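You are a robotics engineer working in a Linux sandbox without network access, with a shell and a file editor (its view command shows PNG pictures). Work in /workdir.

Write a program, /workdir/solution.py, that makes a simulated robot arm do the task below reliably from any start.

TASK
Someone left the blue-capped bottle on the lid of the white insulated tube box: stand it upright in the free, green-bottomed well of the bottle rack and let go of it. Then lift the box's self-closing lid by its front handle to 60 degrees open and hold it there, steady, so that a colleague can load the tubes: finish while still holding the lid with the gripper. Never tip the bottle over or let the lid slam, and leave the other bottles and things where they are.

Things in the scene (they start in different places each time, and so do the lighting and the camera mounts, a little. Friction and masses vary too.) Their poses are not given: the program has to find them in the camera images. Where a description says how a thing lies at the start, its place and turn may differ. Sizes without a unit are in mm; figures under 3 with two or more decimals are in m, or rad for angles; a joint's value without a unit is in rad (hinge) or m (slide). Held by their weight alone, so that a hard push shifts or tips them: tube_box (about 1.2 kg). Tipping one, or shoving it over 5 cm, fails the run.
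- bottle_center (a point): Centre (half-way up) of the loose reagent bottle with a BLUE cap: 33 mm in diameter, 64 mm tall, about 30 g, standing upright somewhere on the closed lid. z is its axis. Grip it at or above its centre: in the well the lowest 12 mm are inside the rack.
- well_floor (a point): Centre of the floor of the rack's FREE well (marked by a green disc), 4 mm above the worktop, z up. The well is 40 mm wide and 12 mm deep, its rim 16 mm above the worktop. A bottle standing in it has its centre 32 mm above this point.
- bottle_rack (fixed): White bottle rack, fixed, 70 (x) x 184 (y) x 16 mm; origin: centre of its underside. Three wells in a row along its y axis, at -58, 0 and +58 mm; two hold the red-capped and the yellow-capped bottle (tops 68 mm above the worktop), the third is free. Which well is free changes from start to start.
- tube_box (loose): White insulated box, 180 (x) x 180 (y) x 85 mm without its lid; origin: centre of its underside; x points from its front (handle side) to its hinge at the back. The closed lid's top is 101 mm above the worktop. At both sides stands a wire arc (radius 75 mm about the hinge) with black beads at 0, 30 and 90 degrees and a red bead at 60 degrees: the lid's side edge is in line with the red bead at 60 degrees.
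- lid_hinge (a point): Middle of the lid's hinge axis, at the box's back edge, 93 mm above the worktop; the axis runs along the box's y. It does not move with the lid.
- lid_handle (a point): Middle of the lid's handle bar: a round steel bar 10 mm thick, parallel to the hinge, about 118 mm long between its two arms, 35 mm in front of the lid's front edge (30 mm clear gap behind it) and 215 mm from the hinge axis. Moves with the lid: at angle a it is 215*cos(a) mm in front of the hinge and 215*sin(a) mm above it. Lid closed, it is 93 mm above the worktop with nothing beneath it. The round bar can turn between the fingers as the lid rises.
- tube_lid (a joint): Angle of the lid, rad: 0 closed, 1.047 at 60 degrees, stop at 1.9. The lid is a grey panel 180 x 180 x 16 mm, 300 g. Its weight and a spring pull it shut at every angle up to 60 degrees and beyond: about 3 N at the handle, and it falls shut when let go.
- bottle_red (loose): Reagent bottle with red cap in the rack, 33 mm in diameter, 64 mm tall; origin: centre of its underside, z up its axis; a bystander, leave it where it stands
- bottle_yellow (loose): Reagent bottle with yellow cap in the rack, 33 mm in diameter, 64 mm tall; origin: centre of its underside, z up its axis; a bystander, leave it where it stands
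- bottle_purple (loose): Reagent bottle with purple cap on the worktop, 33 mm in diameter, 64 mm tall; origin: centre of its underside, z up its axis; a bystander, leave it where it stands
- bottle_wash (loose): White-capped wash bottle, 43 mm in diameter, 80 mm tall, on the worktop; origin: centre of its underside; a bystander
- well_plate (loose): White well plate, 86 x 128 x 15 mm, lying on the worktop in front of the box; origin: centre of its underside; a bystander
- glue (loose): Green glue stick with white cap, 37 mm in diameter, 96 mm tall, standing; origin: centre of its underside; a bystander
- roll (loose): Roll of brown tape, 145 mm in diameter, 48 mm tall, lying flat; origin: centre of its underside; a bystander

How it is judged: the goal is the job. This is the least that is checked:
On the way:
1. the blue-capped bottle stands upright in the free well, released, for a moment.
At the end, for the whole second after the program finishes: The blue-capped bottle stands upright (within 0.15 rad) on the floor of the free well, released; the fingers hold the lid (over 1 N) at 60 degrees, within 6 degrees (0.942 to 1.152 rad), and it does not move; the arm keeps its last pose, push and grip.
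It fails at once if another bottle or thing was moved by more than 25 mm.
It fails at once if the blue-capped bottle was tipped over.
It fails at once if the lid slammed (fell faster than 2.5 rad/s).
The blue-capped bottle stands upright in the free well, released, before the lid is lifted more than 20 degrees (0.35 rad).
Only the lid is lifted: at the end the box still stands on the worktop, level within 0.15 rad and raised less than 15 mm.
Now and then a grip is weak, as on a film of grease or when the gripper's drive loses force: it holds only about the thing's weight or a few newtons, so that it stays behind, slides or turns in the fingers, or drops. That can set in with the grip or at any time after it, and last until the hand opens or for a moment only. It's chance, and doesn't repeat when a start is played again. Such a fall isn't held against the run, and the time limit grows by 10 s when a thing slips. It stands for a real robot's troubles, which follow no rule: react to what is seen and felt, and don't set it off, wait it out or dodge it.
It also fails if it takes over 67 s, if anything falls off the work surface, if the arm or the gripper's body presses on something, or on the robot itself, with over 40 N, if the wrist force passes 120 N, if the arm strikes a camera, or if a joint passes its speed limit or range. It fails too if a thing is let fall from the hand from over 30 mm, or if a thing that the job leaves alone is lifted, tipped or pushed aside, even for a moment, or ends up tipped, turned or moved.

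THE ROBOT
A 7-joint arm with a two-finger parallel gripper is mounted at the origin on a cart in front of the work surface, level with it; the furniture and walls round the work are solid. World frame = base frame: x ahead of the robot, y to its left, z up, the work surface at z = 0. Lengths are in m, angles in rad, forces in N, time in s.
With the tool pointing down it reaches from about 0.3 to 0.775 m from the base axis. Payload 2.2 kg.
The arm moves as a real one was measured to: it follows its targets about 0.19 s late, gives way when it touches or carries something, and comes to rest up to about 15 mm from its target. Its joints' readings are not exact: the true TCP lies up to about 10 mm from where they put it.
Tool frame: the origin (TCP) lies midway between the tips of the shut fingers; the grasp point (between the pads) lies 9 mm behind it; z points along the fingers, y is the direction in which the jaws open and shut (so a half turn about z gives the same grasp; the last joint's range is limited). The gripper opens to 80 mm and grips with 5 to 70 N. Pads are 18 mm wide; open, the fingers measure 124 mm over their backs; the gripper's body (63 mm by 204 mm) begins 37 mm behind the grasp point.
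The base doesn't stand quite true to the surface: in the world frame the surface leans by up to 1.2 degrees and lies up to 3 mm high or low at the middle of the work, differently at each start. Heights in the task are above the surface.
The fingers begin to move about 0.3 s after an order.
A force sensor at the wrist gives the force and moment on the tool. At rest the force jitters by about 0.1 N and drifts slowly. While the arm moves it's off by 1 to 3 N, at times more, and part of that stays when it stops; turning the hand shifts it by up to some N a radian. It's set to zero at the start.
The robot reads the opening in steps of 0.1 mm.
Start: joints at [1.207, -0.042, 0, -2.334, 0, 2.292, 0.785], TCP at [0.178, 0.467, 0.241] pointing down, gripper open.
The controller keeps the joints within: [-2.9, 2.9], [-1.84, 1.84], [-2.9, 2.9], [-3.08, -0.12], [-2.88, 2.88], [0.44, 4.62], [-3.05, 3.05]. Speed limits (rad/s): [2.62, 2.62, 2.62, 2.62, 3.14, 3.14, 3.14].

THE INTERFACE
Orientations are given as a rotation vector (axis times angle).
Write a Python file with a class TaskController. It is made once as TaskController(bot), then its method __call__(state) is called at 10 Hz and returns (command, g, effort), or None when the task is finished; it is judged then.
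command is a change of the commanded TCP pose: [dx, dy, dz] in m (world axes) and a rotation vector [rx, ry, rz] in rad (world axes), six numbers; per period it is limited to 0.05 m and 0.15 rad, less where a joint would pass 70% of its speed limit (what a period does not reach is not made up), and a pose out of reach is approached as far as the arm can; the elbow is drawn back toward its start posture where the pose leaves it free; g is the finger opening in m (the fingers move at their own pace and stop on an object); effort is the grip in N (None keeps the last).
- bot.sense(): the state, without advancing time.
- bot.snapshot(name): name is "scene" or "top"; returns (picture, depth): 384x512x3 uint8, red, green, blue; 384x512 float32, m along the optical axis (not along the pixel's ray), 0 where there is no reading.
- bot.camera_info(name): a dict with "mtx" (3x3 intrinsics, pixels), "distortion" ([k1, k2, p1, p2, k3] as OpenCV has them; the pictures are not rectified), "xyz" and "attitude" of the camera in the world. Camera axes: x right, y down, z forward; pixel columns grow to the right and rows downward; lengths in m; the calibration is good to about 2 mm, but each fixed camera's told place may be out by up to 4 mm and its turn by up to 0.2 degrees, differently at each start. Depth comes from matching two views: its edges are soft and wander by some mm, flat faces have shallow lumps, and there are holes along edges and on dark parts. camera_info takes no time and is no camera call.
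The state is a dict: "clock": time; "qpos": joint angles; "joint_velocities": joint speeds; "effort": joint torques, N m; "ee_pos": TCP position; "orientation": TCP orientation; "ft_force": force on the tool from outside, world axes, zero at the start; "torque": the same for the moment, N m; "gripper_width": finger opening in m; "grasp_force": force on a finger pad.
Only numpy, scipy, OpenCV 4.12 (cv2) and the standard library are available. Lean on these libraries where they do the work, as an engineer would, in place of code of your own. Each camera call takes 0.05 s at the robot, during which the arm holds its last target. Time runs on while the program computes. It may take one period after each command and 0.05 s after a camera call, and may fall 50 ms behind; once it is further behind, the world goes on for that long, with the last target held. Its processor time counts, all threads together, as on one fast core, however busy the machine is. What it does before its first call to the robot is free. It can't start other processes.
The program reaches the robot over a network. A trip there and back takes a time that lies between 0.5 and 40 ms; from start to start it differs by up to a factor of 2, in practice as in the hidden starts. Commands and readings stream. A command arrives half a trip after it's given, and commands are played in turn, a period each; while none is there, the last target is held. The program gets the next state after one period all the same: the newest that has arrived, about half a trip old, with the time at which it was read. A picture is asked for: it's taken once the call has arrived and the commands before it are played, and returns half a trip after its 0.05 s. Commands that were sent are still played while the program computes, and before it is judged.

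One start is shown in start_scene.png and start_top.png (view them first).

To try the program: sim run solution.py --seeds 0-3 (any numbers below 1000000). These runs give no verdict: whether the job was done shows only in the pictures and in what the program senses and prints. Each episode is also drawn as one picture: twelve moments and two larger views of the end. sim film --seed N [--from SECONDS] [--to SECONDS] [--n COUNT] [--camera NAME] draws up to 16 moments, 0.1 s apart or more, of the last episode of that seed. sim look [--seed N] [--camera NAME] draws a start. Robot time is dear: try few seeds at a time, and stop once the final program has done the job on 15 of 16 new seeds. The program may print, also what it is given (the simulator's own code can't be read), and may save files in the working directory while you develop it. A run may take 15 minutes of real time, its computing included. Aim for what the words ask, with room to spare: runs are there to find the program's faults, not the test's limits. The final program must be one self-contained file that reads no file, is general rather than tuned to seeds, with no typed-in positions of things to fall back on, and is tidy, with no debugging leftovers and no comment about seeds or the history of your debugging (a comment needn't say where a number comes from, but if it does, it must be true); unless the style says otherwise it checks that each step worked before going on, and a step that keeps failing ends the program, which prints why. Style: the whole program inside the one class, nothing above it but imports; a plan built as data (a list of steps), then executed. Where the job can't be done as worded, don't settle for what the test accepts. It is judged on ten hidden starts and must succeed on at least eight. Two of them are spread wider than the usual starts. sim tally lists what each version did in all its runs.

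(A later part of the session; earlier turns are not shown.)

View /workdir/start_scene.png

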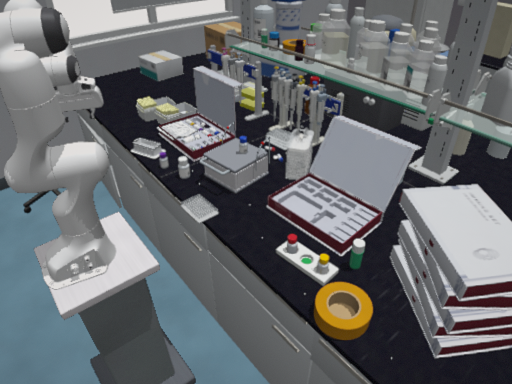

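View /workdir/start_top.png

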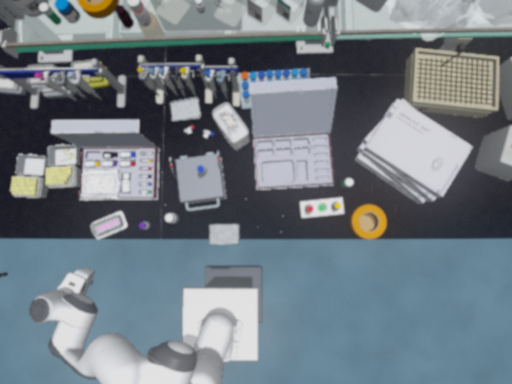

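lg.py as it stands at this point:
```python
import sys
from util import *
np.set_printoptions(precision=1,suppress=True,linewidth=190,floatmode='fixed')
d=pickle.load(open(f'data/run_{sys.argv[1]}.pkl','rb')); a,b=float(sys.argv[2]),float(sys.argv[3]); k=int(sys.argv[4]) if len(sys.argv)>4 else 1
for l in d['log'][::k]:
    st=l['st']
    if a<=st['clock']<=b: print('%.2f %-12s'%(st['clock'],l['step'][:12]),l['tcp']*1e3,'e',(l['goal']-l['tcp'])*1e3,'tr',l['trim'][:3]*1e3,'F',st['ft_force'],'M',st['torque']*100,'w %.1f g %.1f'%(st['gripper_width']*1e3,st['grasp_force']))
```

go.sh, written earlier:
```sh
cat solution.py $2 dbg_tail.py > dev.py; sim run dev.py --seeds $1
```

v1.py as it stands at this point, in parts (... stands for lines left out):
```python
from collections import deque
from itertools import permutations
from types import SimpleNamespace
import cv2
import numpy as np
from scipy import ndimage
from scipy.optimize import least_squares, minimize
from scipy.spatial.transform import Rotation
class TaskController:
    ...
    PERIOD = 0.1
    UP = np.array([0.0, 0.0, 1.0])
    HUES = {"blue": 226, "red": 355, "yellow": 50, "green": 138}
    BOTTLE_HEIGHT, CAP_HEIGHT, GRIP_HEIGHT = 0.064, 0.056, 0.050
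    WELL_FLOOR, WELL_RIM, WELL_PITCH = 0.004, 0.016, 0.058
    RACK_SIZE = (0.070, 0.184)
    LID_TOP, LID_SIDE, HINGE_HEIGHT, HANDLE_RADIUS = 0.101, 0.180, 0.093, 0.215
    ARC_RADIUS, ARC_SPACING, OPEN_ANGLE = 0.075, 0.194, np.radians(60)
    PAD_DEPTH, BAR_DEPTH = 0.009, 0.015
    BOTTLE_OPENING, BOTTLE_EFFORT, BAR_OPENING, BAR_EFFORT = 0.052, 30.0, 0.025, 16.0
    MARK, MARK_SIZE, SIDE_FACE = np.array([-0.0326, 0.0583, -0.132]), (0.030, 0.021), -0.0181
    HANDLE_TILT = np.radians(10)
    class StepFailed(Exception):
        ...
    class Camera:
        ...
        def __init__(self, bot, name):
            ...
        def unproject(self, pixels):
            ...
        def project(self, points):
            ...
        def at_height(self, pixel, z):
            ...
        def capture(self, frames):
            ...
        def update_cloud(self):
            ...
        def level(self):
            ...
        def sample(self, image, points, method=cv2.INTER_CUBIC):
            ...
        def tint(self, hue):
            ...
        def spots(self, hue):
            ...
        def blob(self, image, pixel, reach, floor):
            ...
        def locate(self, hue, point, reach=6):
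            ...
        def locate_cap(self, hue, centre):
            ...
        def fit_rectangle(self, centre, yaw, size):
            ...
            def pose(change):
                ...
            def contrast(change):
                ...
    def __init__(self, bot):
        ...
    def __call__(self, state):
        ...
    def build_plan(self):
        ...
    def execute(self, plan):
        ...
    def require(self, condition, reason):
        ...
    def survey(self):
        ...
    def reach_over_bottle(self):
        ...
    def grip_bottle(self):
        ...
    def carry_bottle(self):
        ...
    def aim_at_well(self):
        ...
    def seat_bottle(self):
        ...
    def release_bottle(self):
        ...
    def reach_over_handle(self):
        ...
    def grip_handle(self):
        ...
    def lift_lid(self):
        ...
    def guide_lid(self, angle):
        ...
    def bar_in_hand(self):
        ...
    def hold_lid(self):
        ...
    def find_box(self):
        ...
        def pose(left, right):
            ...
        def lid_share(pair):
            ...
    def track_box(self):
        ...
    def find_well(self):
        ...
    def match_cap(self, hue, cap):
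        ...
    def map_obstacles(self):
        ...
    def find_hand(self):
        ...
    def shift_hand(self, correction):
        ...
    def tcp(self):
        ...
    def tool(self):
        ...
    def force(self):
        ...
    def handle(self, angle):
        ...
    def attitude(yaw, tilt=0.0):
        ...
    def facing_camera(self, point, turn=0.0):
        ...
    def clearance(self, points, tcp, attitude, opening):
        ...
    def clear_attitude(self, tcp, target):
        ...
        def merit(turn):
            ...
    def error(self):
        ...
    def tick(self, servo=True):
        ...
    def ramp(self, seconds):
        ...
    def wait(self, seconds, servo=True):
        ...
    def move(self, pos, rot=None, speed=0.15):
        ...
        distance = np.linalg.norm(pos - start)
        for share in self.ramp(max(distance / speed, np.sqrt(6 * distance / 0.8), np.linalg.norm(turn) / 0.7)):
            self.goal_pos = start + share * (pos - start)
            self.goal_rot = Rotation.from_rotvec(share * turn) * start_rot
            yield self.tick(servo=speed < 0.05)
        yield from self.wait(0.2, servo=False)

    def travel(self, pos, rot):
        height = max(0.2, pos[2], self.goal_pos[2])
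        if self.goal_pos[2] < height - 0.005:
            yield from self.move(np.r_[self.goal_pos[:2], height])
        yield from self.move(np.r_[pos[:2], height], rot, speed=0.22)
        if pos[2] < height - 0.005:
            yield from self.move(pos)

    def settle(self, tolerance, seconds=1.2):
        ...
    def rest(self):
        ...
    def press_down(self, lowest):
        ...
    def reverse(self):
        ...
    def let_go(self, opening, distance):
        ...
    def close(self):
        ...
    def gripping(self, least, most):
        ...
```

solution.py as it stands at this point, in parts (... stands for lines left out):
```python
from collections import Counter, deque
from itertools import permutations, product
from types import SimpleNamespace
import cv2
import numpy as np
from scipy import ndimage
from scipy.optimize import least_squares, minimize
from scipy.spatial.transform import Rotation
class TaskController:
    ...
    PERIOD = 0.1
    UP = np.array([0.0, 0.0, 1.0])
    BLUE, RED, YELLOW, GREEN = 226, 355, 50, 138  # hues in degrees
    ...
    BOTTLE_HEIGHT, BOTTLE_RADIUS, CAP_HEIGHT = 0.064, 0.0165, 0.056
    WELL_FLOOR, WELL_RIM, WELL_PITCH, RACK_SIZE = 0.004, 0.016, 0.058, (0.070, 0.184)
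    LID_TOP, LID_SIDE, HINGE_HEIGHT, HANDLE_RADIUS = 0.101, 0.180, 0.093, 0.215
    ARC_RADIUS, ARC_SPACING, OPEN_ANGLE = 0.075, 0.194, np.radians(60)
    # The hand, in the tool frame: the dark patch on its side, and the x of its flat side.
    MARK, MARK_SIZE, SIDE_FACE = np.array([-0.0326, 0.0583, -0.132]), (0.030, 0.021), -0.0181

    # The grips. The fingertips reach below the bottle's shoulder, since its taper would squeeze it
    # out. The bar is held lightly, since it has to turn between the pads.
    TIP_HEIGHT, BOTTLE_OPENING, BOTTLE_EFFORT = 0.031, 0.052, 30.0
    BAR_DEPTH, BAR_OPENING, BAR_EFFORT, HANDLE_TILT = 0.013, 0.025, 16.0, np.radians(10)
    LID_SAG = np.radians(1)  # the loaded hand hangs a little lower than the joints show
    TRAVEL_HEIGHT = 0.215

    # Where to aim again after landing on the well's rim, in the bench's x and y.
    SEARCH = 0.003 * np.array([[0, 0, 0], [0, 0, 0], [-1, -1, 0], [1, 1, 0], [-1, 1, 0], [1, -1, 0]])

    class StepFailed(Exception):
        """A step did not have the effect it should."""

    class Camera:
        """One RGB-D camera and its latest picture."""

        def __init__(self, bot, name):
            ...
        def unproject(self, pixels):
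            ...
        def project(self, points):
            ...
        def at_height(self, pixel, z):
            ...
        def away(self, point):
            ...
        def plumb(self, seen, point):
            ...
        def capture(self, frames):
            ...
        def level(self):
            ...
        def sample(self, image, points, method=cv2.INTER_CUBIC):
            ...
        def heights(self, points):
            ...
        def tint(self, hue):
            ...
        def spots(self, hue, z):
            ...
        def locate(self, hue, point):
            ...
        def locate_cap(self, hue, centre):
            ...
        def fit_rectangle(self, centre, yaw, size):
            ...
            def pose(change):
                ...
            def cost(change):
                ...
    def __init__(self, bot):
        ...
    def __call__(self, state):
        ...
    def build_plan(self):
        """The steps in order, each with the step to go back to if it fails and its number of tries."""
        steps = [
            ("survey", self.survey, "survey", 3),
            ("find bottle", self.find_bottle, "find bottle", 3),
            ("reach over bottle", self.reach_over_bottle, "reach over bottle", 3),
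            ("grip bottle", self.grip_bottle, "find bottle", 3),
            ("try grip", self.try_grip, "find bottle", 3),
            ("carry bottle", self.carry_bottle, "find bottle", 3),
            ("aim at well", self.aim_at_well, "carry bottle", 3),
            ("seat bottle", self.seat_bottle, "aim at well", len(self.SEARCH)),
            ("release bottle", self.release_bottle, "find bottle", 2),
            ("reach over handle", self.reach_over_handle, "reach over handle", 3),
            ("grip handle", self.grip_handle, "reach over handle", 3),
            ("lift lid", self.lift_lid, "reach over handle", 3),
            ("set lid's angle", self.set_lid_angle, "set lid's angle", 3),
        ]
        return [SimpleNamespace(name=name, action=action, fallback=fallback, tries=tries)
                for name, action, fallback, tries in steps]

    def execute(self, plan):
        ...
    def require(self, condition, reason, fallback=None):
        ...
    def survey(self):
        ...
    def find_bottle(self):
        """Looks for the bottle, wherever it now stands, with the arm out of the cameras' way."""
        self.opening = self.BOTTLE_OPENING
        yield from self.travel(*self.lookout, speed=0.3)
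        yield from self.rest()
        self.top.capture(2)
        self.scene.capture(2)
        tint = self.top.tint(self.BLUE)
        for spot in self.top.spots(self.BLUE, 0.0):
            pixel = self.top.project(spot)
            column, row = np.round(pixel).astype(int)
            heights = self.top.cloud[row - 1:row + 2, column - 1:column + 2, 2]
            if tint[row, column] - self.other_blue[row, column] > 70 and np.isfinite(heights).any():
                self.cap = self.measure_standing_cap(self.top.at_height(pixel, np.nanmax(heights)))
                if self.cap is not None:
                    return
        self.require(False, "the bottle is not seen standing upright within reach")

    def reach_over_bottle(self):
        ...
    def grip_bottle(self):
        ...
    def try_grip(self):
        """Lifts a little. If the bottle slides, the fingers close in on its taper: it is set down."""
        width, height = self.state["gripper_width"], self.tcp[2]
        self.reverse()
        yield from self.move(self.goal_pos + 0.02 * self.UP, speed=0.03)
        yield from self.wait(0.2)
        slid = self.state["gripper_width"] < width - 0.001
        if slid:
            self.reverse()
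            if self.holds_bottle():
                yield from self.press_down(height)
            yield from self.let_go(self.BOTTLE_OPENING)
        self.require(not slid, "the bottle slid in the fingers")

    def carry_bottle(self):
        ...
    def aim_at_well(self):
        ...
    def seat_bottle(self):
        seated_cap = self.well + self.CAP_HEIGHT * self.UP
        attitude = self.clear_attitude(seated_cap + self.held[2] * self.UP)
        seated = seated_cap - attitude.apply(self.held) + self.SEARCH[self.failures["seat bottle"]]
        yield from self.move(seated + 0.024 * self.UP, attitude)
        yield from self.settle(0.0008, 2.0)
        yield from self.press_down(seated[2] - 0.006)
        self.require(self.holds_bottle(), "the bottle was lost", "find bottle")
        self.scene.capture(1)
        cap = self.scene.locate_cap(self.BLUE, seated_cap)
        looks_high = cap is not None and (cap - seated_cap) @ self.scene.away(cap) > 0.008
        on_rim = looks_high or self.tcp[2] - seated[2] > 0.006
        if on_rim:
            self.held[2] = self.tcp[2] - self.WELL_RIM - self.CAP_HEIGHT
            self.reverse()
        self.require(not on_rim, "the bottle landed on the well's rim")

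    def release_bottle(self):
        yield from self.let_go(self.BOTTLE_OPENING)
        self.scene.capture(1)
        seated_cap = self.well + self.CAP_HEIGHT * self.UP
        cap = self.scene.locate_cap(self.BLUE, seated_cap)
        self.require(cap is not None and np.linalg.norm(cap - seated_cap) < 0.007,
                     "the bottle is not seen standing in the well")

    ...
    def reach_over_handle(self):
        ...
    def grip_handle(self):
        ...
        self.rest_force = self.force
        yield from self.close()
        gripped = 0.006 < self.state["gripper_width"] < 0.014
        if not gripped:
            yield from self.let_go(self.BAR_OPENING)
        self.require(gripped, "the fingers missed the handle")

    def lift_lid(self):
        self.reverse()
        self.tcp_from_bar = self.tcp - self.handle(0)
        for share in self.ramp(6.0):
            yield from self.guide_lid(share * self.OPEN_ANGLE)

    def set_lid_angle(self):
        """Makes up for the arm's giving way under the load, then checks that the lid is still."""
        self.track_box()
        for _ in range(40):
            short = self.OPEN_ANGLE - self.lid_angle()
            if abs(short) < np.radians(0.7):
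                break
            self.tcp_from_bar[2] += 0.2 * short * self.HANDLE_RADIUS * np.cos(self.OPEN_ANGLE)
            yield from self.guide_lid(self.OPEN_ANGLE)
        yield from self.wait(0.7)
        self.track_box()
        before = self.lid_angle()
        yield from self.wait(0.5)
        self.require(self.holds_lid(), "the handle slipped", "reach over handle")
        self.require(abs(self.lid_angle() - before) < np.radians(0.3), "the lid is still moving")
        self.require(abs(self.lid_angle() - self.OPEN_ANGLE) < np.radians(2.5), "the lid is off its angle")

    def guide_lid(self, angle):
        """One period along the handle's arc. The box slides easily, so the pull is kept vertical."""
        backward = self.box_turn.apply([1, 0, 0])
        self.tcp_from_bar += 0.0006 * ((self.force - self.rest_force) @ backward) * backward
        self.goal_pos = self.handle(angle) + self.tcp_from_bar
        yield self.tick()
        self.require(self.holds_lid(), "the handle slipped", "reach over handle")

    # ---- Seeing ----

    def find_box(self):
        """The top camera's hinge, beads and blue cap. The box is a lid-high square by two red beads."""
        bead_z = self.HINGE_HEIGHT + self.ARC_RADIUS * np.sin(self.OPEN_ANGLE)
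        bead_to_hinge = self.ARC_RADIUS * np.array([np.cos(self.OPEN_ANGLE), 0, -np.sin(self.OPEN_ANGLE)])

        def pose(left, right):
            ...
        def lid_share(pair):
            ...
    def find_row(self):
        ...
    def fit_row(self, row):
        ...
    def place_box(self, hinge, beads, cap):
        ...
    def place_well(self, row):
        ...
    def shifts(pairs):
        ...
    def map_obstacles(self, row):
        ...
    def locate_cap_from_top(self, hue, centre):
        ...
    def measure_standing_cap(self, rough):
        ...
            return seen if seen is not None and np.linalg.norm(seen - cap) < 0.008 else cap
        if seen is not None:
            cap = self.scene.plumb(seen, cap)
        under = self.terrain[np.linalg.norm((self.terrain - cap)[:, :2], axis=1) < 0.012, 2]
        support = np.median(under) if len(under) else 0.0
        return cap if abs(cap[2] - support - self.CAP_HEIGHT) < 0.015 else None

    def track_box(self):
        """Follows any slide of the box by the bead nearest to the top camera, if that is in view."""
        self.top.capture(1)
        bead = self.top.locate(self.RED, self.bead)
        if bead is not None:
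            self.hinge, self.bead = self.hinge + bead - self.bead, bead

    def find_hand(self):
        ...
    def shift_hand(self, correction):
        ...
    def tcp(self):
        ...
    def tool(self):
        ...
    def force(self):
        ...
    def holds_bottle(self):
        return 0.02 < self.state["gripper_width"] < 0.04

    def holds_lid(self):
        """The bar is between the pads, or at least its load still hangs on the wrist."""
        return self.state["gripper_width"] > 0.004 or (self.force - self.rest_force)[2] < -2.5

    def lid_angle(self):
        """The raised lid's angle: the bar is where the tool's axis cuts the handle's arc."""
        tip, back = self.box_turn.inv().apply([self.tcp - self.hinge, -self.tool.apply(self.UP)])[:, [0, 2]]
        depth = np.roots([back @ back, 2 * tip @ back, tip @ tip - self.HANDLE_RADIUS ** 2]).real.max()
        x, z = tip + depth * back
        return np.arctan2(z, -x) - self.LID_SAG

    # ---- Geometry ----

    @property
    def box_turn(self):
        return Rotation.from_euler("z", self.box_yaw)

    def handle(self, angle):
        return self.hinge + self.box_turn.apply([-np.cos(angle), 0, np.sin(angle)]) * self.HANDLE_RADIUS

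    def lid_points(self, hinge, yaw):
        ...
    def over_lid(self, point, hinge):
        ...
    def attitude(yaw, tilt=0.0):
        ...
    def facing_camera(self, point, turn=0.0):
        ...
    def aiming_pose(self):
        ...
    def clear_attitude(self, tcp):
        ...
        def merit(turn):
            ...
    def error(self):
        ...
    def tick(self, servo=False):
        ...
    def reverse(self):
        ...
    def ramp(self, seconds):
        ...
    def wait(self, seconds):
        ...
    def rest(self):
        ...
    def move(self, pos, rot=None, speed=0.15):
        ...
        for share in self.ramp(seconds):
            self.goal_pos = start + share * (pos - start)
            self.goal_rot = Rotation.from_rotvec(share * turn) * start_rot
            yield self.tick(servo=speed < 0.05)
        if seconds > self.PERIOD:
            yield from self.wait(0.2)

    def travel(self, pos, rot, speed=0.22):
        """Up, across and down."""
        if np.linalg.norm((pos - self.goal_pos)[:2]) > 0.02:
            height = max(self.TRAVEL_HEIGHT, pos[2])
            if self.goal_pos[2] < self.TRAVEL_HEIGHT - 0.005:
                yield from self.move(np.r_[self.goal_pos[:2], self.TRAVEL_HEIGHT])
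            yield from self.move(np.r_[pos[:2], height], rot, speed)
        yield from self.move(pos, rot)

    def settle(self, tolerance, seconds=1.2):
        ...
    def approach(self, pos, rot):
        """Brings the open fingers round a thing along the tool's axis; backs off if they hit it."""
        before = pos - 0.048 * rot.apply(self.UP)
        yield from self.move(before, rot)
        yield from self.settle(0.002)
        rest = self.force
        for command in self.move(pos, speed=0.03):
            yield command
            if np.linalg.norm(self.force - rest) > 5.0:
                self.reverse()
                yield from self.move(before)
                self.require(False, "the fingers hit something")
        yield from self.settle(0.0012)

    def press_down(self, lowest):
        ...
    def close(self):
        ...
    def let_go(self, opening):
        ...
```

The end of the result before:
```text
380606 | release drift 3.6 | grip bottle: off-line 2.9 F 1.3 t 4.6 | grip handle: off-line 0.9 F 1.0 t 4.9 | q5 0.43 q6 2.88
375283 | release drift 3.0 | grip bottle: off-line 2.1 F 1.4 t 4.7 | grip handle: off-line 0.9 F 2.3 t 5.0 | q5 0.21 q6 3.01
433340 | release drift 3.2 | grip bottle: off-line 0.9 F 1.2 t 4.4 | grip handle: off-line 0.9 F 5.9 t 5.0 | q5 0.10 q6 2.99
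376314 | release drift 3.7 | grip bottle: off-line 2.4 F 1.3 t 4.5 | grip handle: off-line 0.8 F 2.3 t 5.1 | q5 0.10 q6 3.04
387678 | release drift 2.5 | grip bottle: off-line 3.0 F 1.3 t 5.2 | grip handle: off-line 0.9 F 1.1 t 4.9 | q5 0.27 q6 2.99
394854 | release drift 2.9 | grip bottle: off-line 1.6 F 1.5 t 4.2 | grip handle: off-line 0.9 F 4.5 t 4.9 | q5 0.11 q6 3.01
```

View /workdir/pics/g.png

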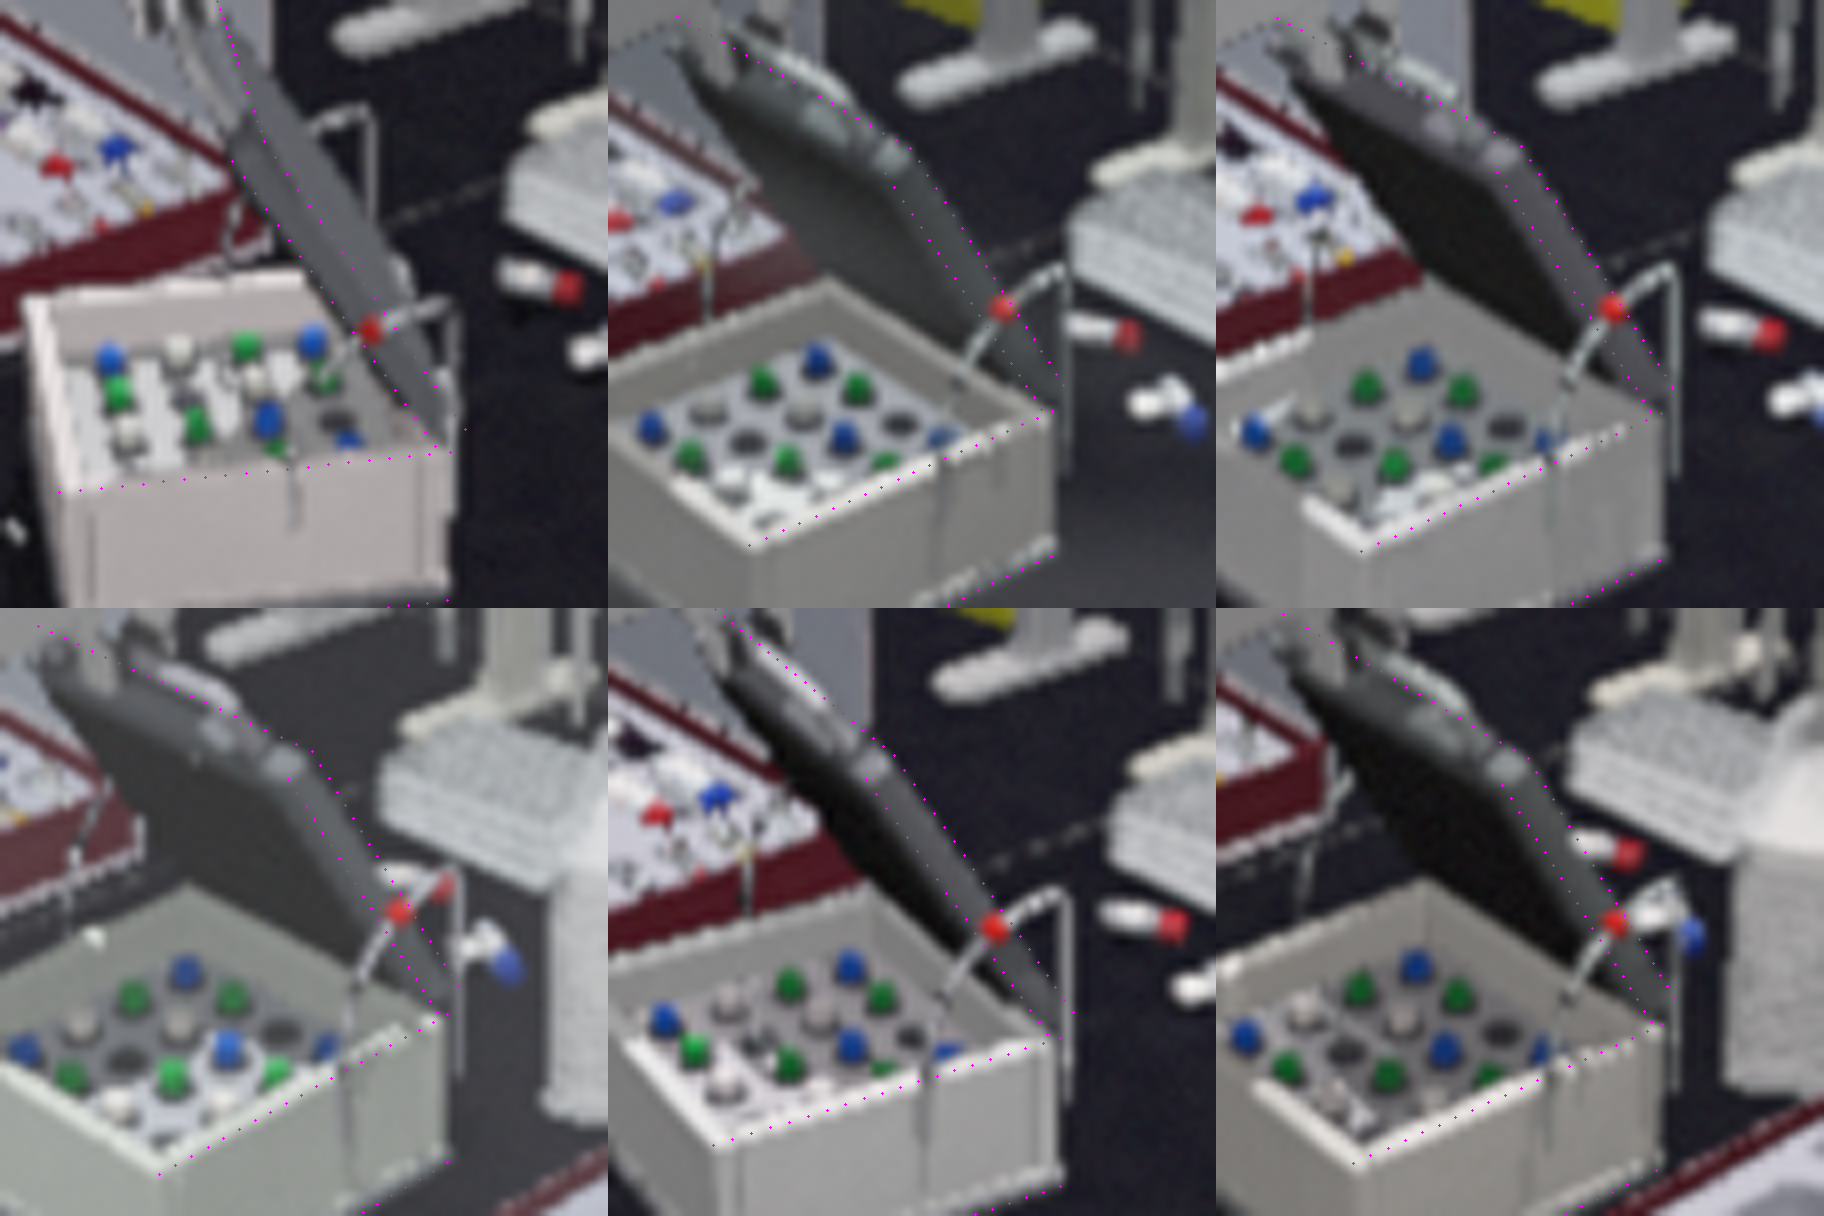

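```bash
cd /workdir; cat > fa.py <<'E'


class TaskController(TaskController):
    n=0; m=0
    def hook(s,c):
        if c is None: return c
        if s.stepname=='try grip' and s.n<6: s.n+=1; return c[0],0.04,c[2]
        if s.stepname=='lift lid' and s.tcp[2]>0.083 and s.m<8: s.m+=1; return c[0],0.022,c[2]
        return c
E
cat > fb.py <<'E'


class TaskController(TaskController):
    def survey(s):
        yield from super().survey()
        s.well=s.well+[.004,.005,0]
E
cat > fc.py <<'E'


class TaskController(TaskController):
    once=True
    def carry_bottle(s):
        if s.once:
            s.once=False; p=np.array([.45,-.12,.05])
            yield from s.travel(p,s.attitude(0)); yield from s.press_down(.02); yield from s.let_go(.052)
            s.require(False,'injected: left on the bench')
        yield from super().carry_bottle()
E
for p in "11 fa" "12 fb" "14 fc"; do set -- $p; cat solution.py dbg_tail.py $2.py > dev.py; sim run dev.py --seeds $1; done
```

```text
seed 11: ran (66.23 s, 0.06 s of it while the program computed)
  peaks (forces smoothed over 0.04 s; joint_speed as a share of its limit): {'wrist_N': 10.12, 'joint_speed': 0.25}
  printed:
    1.0 key 380606 cap [537.2  67.4 156.5] hinge [653.8  30.9  92.5] yaw -27.6 well [ 418.9 -399.6    4. ]
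    13.2 s: 'try grip' failed: the bottle slid in the fingers.
    15.8 key 380606 cap [538.8  68.8 156.5] hinge [653.8  30.9  92.5] yaw -27.6 well [ 418.9 -399.6    4. ]
    24.6 held [ -0.6  -0.  -24.9] w 31.3 offset [-9.3  0.5 -0.2]
    33.9 resid [1.8 2.6 0. ] cap-seat [ 0.5 -0.4 -0.6] turn -0
    48.8 s: 'lift lid' failed: the handle slipped.
    64.8 angle 59.5 lead [ 4.  -1.7 23.7] F [  0.6  -0.4 -10.2] w 9.4 slide [ 1.2 -3.3  0. ] R 232.3
    Done: the bottle is racked and the lid is held at 59 degrees.
       cap-well [ 1.  -1.4  0. ]
seed 11 drawn, picture: /workdir/pics/film_28_11.png
1 run
seed 12: ran (53.91 s, 0.22 s of it while the program computed)
  peaks (forces smoothed over 0.04 s; joint_speed as a share of its limit): {'wrist_N': 11.04, 'joint_speed': 0.3}
  printed:
    1.1 key 375283 cap [645.5  42.5 156.3] hinge [692.8  88.7  92.3] yaw 0.5 well [ 436.  -217.2    4. ]
    11.4 held [  0.2  -0.  -25.6] w 31.4 offset [-1.2  4.7 -2.9]
    18.8 s: 'seat bottle' failed: the bottle landed on the well's rim.
    23.4 s: 'seat bottle' failed: the bottle landed on the well's rim.
    29.3 resid [-1.4 -1.7  0. ] cap-seat [-2.7 -3.7  0.5] turn -0
    52.5 angle 59.1 lead [ 4.1 -0.1 40.1] F [  0.1   0.1 -11. ] w 9.4 slide [ 1.1 -0.1  0. ] R 243.2
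    Done: the bottle is racked and the lid is held at 59 degrees.
       cap-well [-2.3 -2.3  0. ]
seed 12 drawn, picture: /workdir/pics/film_29_12.png
1 run
seed 14: stopped at 77.00 s: out of time (77.0 s)
  peaks (forces smoothed over 0.04 s; joint_speed as a share of its limit): {'wrist_N': 8.32, 'joint_speed': 0.39}
  printed:
    0.9 key 376314 cap [549.3 -21.4 157.7] hinge [680.1  30.4  93.7] yaw 4.4 well [ 488.1 -357.9    4. ]
    14.8 s: 'try grip' failed: the bottle slid in the fingers.
    18.1 key 376314 cap [549.5 -19.5 157.7] hinge [680.1  30.4  93.7] yaw 4.4 well [ 488.1 -357.9    4. ]
    27.3 held [ -0.6  -0.  -24.9] w 31.2 offset [-0.8 11.4 -0.1]
    35.6 s: 'carry bottle' failed: injected: left on the bench.
    39.5 key 376314 cap [ 453.6 -118.5   54.9] hinge [680.1  30.4  93.7] yaw 4.4 well [ 488.1 -357.9    4. ]
    49.5 held [ -0.   -0.  -25.1] w 31.4 offset [ 1.1 11.2 -0.5]
    58.1 resid [2.  3.4 0. ] cap-seat [-0.  -0.1 -1.5] turn -0
seed 14 drawn, picture: /workdir/pics/film_30_14.png
1 run
```

```bash
cd /workdir; python3 lg.py 375283 43 53 3 | cut -c1-115; python3 chk.py 375283 380606; sim film --seed 14 --from 9 --to 15 --n 8 --camera scene
```

View /workdir/pics/g.png

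```text
43.15 lift lid     [484.2  83.6 119.1] e [ 4.2  3.2 22.7] tr [-2.8 -2.9  2.7] F [ 1.8 -0.1 -3.5] M [20.9 20.3 14.1]
43.45 lift lid     [487.0  83.3 132.8] e [ 7.8  3.6 23.9] tr [-2.8 -2.9  2.7] F [-0.6 -0.4 -3.3] M [11.0 57.4 11.8]
43.75 lift lid     [490.9  83.0 146.9] e [ 8.9  3.8 25.0] tr [-2.8 -2.9  2.7] F [-1.2  0.7 -3.9] M [ 0.7 65.7  9.0]
44.05 lift lid     [496.2  82.9 162.0] e [11.2  4.1 24.8] tr [-2.8 -2.9  2.7] F [-1.0 -1.2 -3.8] M [-1.6 64.6  9.4]
44.35 lift lid     [502.9  83.0 176.9] e [12.4  4.1 24.2] tr [-2.8 -2.9  2.7] F [-1.6 -0.5 -4.4] M [ 0.4 77.8  7.1]
44.65 lift lid     [510.4  83.0 191.0] e [12.8  4.1 23.2] tr [-2.8 -2.9  2.7] F [-2.0 -0.2 -3.2] M [-0.7 81.1  5.8]
44.95 lift lid     [518.6  82.9 204.1] e [13.2  4.3 22.1] tr [-2.8 -2.9  2.7] F [-1.7  0.2 -3.1] M [ 0.7 79.5  5.3]
45.25 lift lid     [527.0  82.8 215.8] e [13.4  4.5 20.8] tr [-2.8 -2.9  2.7] F [-1.2 -0.5 -3.7] M [-0.8 77.2  7.5]
45.55 lift lid     [535.8  82.7 226.9] e [16.2  4.7 18.6] tr [-2.8 -2.9  2.7] F [ 1.8  0.7 -6.7] M [ 9.8 31.3  7.6]
45.85 lift lid     [544.5  82.5 237.4] e [18.5  5.0 15.3] tr [-2.8 -2.9  2.7] F [ 0.5  0.3 -5.8] M [ 6.0 60.4  5.4]
46.15 lift lid     [553.6  82.3 246.1] e [16.8  5.2 12.2] tr [-2.8 -2.9  2.7] F [ 0.2 -0.6 -5.9] M [ 3.3 58.6  5.5]
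46.45 lift lid     [560.3  82.2 251.9] e [13.9  5.3 10.3] tr [-2.8 -2.9  2.7] F [-1.1  0.2 -5.4] M [-1.6 74.8  3.2]
46.75 lift lid     [564.7  82.1 255.5] e [11.1  5.4  9.2] tr [-2.8 -2.9  2.7] F [-1.8  0.1 -4.7] M [-0.9 87.6  3.4]
47.05 lift lid     [566.8  82.1 257.2] e [8.8 5.4 8.3] tr [-2.8 -2.9  2.7] F [-0.7 -0.3 -5.9] M [-4.5 66.3  3.9] w 
47.42 set lid's an [567.4  82.1 257.6] e [ 8.4  5.3 16.4] tr [-2.8 -2.9  2.7] F [-0.3 -0.0 -6.6] M [ 0.5 63.2  4.9]
47.72 set lid's an [569.4  82.1 260.6] e [ 8.6  5.4 21.4] tr [-2.8 -2.9  2.7] F [ 1.0 -0.1 -8.2] M [ 1.7 46.0  3.0]
48.02 set lid's an [572.3  82.0 266.5] e [ 7.2  5.5 22.2] tr [-2.8 -2.9  2.7] F [ 0.8  0.2 -8.0] M [-0.6 52.1  0.9]
48.32 set lid's an [574.5  82.0 271.4] e [ 7.0  5.4 23.0] tr [-2.8 -2.9  2.7] F [ 0.4 -0.0 -9.0] M [ 1.4 54.0 -0.8]
48.62 set lid's an [576.5  82.1 275.8] e [ 7.0  5.4 23.3] tr [-2.8 -2.9  2.7] F [-0.1 -0.1 -9.2] M [-0.0 58.4 -0.2]
48.92 set lid's an [578.1  82.1 279.5] e [ 7.2  5.4 23.5] tr [-2.8 -2.9  2.7] F [  0.4   0.1 -10.1] M [ 1.7 53.8  1
49.22 set lid's an [579.4  82.1 282.7] e [ 7.7  5.4 23.8] tr [-2.8 -2.9  2.7] F [  0.3  -0.2 -10.6] M [ 1.6 62.9  0
49.52 set lid's an [580.4  82.1 285.4] e [ 7.9  5.5 23.9] tr [-2.8 -2.9  2.7] F [  0.1   0.2 -10.7] M [-0.4 63.6 -0
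49.82 set lid's an [581.5  82.0 287.9] e [ 7.3  5.5 23.8] tr [-2.8 -2.9  2.7] F [ -0.1   0.2 -10.6] M [-0.7 64.8 -0
50.12 set lid's an [582.2  82.0 289.8] e [ 7.0  5.6 23.9] tr [-2.8 -2.9  2.7] F [ -0.2  -0.2 -10.9] M [-1.4 67.8 -1
50.42 set lid's an [582.9  82.0 291.5] e [ 6.7  5.6 24.0] tr [-2.8 -2.9  2.7] F [ -0.2   0.0 -10.9] M [-0.9 68.7 -0
50.72 set lid's an [583.4  82.0 292.8] e [ 6.9  5.5 24.1] tr [-2.8 -2.9  2.7] F [ -0.2  -0.1 -11.0] M [-0.9 70.8  1
51.02 set lid's an [584.0  82.0 294.3] e [ 6.5  5.5 23.9] tr [-2.8 -2.9  2.7] F [ -0.4  -0.3 -10.6] M [-0.8 70.5  1
51.32 set lid's an [584.3  82.1 295.2] e [ 6.3  5.5 23.4] tr [-2.8 -2.9  2.7] F [ -0.6  -0.5 -10.9] M [-0.6 71.7  0
51.62 set lid's an [584.4  82.1 295.5] e [ 6.2  5.4 23.1] tr [-2.8 -2.9  2.7] F [ -0.4  -0.3 -10.9] M [ 0.9 71.3  0
51.92 set lid's an [584.4  82.1 295.5] e [ 6.2  5.4 23.1] tr [-2.8 -2.9  2.7] F [ -0.4  -0.2 -10.9] M [ 0.6 71.2  1
52.27 set lid's an [584.4  82.1 295.5] e [ 6.2  5.4 23.1] tr [-2.8 -2.9  2.7] F [ -0.4  -0.4 -10.8] M [-1.2 72.0  1
375283 | release drift 3.1 | grip bottle: off-line 2.2 F 1.2 t 5.1 | grip handle: off-line 0.9 F 4.7 t 5.0 | q5 0.21 q6 3.01
380606 | release drift 3.7 | grip bottle: off-line 1.5 F 1.4 t 9.0 | grip handle: off-line 4.4 F 1.1 t 9.5 | q5 0.43 q6 2.89
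picture: /workdir/pics/part_1_14.png
```

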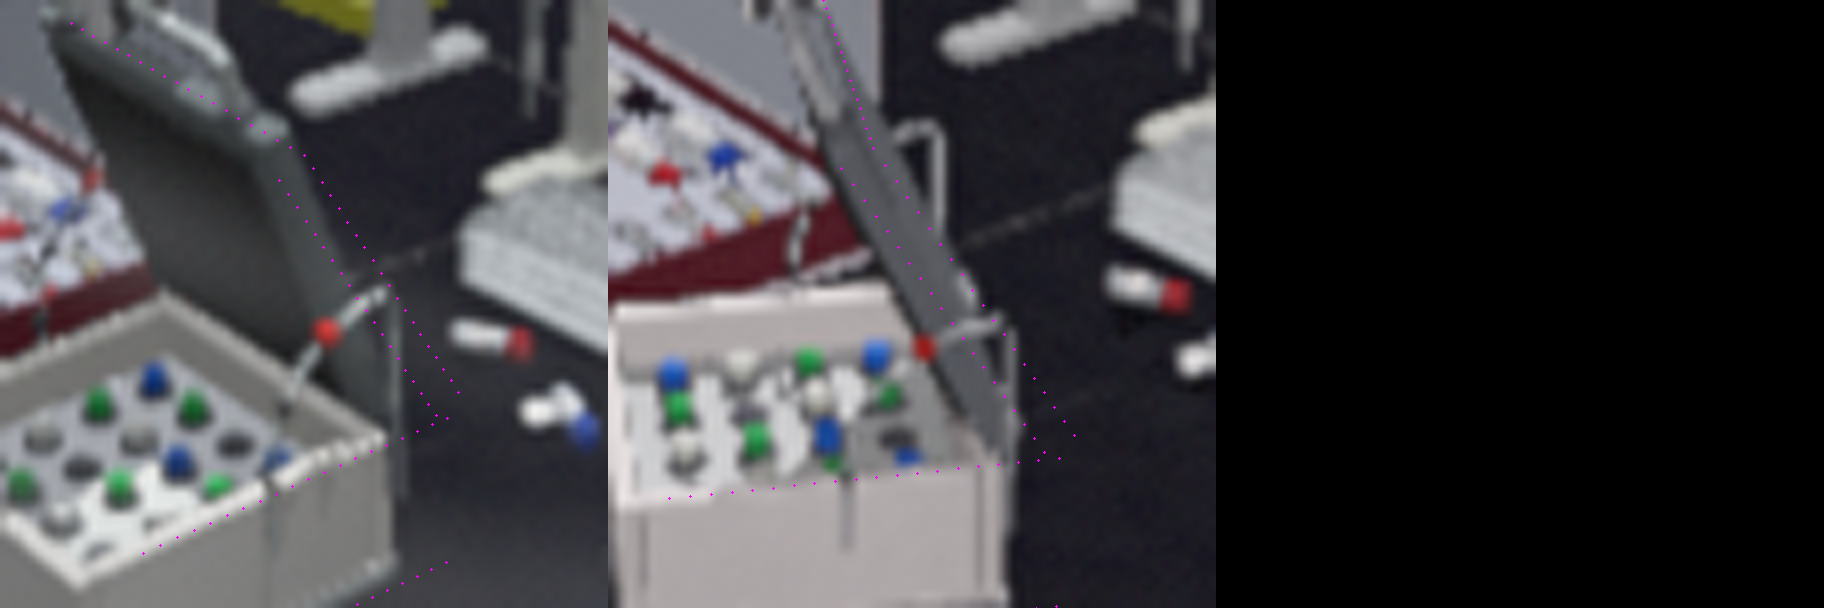

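```bash
cd /workdir; python3 - <<'E'
s=open('solution.py').read()
a=s.index("    def lift_lid"); b=s.index("    # ---- Seeing")
s=s[:a]+'''    def lift_lid(self):
        self.reverse()
        self.tcp_from_bar = self.tcp - self.handle(0)
        for period, share in enumerate(self.ramp(5.5)):
            yield from self.guide_lid(share * (self.OPEN_ANGLE + self.LID_LEAD), period)

    def set_lid_angle(self):
        """Trims the angle, then checks that the lid is held still there."""
        for period in range(40):
            short = self.OPEN_ANGLE - self.lid_angle()
            yield from self.guide_lid(self.lid_goal + 0.15 * short, period)
            if abs(short) < np.radians(0.5):
                break
        yield from self.wait(0.6)
        self.track_box()
        before = self.lid_angle()
        yield from self.wait(0.4)
        self.require(self.holds_lid(), "the handle slipped", "reach over handle")
        self.require(abs(self.lid_angle() - before) < np.radians(0.3), "the lid is still moving")
        self.require(abs(self.lid_angle() - self.OPEN_ANGLE) < np.radians(2.5), "the lid is off its angle")

    def guide_lid(self, angle, period):
        """One period along the handle's arc, giving way fore and aft so that the box does not slide."""
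        if period % 8 == 0:
            self.track_box()
        along, _, up = self.box_turn.inv().apply(self.force - self.rest_force)
        self.tcp_from_bar += self.box_turn.apply([0.0006 * (along - self.PULL_SLANT * up), 0, 0])
        self.lid_goal = min(angle, np.radians(85))
        self.goal_pos = self.handle(self.lid_goal) + self.tcp_from_bar
        yield self.tick()
        self.require(self.holds_lid(), "the handle slipped", "reach over handle")

'''+s[b:]
s=s.replace('''    LID_SAG = np.radians(1)  # the loaded hand hangs a little lower than the joints show
    TRAVEL_HEIGHT = 0.215
''','''    TRAVEL_HEIGHT = 0.215

    # Lifting the lid. The arm gives way under the load, so its goal runs ahead. The box is least apt
    # to slide when the pull is nearly vertical, slanting this much toward the hinge.
    LID_LEAD, PULL_SLANT = np.radians(4), 0.13
''')
a=s.index("    def lid_angle"); b=s.index("    # ---- Geometry")
s=s[:a]+'''    def lid_angle(self):
        """The raised lid's angle, from the bar's height.

        The bar is where the tool's axis cuts the handle's arc. Keeping that place on the pads bounds
        the error should the box have slid unseen.
        """
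        tip, back = self.box_turn.inv().apply([self.tcp - self.hinge, -self.tool.apply(self.UP)])[:, [0, 2]]
        depth = np.roots([back @ back, 2 * tip @ back, tip @ tip - self.HANDLE_RADIUS ** 2]).real.max()
        height = tip[1] + np.clip(depth, 0.003, self.BAR_DEPTH) * back[1]
        return np.arcsin(min(height / self.HANDLE_RADIUS, 1.0))

'''+s[b:]
# quick regrip
s=s.replace('''            ("try grip", self.try_grip, "find bottle", 3),''','''            ("try grip", self.try_grip, "grip bottle", 3),''')
s=s.replace('''        slid = self.state["gripper_width"] < width - 0.001
        if slid:
            self.reverse()
            if self.holds_bottle():
                yield from self.press_down(height)
            yield from self.let_go(self.BOTTLE_OPENING)
        self.require(not slid, "the bottle slid in the fingers")
''','''        if self.state["gripper_width"] > width - 0.001:
            return
        self.reverse()
        if self.holds_bottle():
            yield from self.press_down(height)
        yield from self.let_go(self.BOTTLE_OPENING)
        cap = self.cap_standing_at(self.cap, 0.012)
        self.require(cap is not None, "the bottle slid in the fingers and has moved", "find bottle")
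        self.cap = cap
        self.require(False, "the bottle slid in the fingers")
''')
s=s.replace('''        self.scene.capture(1)
        seated_cap = self.well + self.CAP_HEIGHT * self.UP
        cap = self.scene.locate_cap(self.BLUE, seated_cap)
        self.require(cap is not None and np.linalg.norm(cap - seated_cap) < 0.007,
                     "the bottle is not seen standing in the well")
''','''        cap = self.cap_standing_at(self.well + self.CAP_HEIGHT * self.UP, 0.007)
        self.require(cap is not None, "the bottle is not seen standing in the well")
''')
s=s.replace('''    def track_box(self):''','''    def cap_standing_at(self, centre, tolerance):
        """The blue cap's centre if the scene camera sees it near a place and at its height, or None."""
        self.scene.capture(2)
        cap = self.scene.locate_cap(self.BLUE, centre)
        if cap is None or np.linalg.norm(cap - centre) > tolerance:
            return None
        heights = self.scene.heights([cap + drop * self.UP for drop in np.linspace(-0.012, 0.004, 5)])
        return None if np.all(heights < centre[2] - 0.025) else cap

    def track_box(self):''')
s=s.replace("def travel(self, pos, rot, speed=0.22)","def travel(self, pos, rot, speed=0.26)").replace("self.travel(*self.lookout, speed=0.3)","self.travel(*self.lookout)").replace("def travel(self, pos, rot, speed=0.26)","def travel(self, pos, rot)").replace("height], rot, speed)","height], rot, speed=0.27)")
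s=s.replace("for command in self.move(pos, speed=0.03):","for command in self.move(pos, speed=0.036):")
s=s.replace("        yield from self.settle(0.002)\n        rest","        yield from self.settle(0.0025)\n        rest").replace("self.settle(0.0012)","self.settle(0.0015)")
open('solution.py','w').write(s)
E
sh go.sh 12; cat solution.py dbg_tail.py fa.py > dev.py; sim run dev.py --seeds 11; python3 chk.py 375283 380606
```

View /workdir/pics/g.png

```text
seed 12: ran (44.75 s, 0.07 s of it while the program computed)
  peaks (forces smoothed over 0.04 s; joint_speed as a share of its limit): {'wrist_N': 4.03, 'joint_speed': 0.3}
  printed:
    1.0 key 375283 cap [646.2  43.1 156.3] hinge [692.9  89.6  92.3] yaw 0.5 well [ 432.1 -222.1    4. ]
    9.9 held [  0.3  -0.  -24.7] w 31.4 offset [-1.   4.7 -3.4]
    17.9 s: 'seat bottle' failed: the bottle landed on the well's rim.
    22.9 s: 'seat bottle' failed: the bottle landed on the well's rim.
    27.7 s: 'seat bottle' failed: the bottle landed on the well's rim.
    33.3 s: 'seat bottle' failed: the bottle landed on the well's rim.
    38.7 s: 'seat bottle' failed: the bottle landed on the well's rim.
    43.2 s: 'seat bottle' failed: the bottle landed on the well's rim.
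    Stopping: 'seat bottle' failed 6 times.
       cap-well [12.1  8.5  0. ]
seed 12 drawn, picture: /workdir/pics/film_31_12.png
1 run
seed 11: ran (55.43 s, 0.19 s of it while the program computed)
  peaks (forces smoothed over 0.04 s; joint_speed as a share of its limit): {'wrist_N': 5.71, 'joint_speed': 0.25}
  printed:
    1.1 key 380606 cap [537.3  67.4 156.5] hinge [653.8  30.9  92.5] yaw -27.6 well [ 418.9 -399.6    4. ]
    12.6 s: 'try grip' failed: the bottle slid in the fingers.
    17.8 held [ -0.2  -0.  -25.1] w 31.3 offset [-9.9 -0.4  0.3]
    26.5 resid [0.8 2.1 0. ] cap-seat [ 0.2 -0.1 -1. ] turn -0
    40.8 s: 'lift lid' failed: the handle slipped.
    54.0 angle 58.3 lead [-11.7   6.6 -12.2] F [-0.8  0.7 -5.2] w 9.4 slide [ 11.5 -15.8   0. ] R 220.2
    Done: the bottle is racked and the lid is held at 58 degrees.
       cap-well [ 0.6 -1.2  0. ]
seed 11 drawn, picture: /workdir/pics/film_32_11.png
1 run
Traceback (most recent call last):
  File "/workdir/chk.py", line 10, in <module>
    g=[l for l in L if l['step']==st]; a=[l for l in g if l['opening']>0]; end=a[-1]['goal']; ax=R.from_rotvec(a[-1]['st']['orientation']).apply(c.UP)
                                                                               ~^^^^
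IndexError: list index out of range
```

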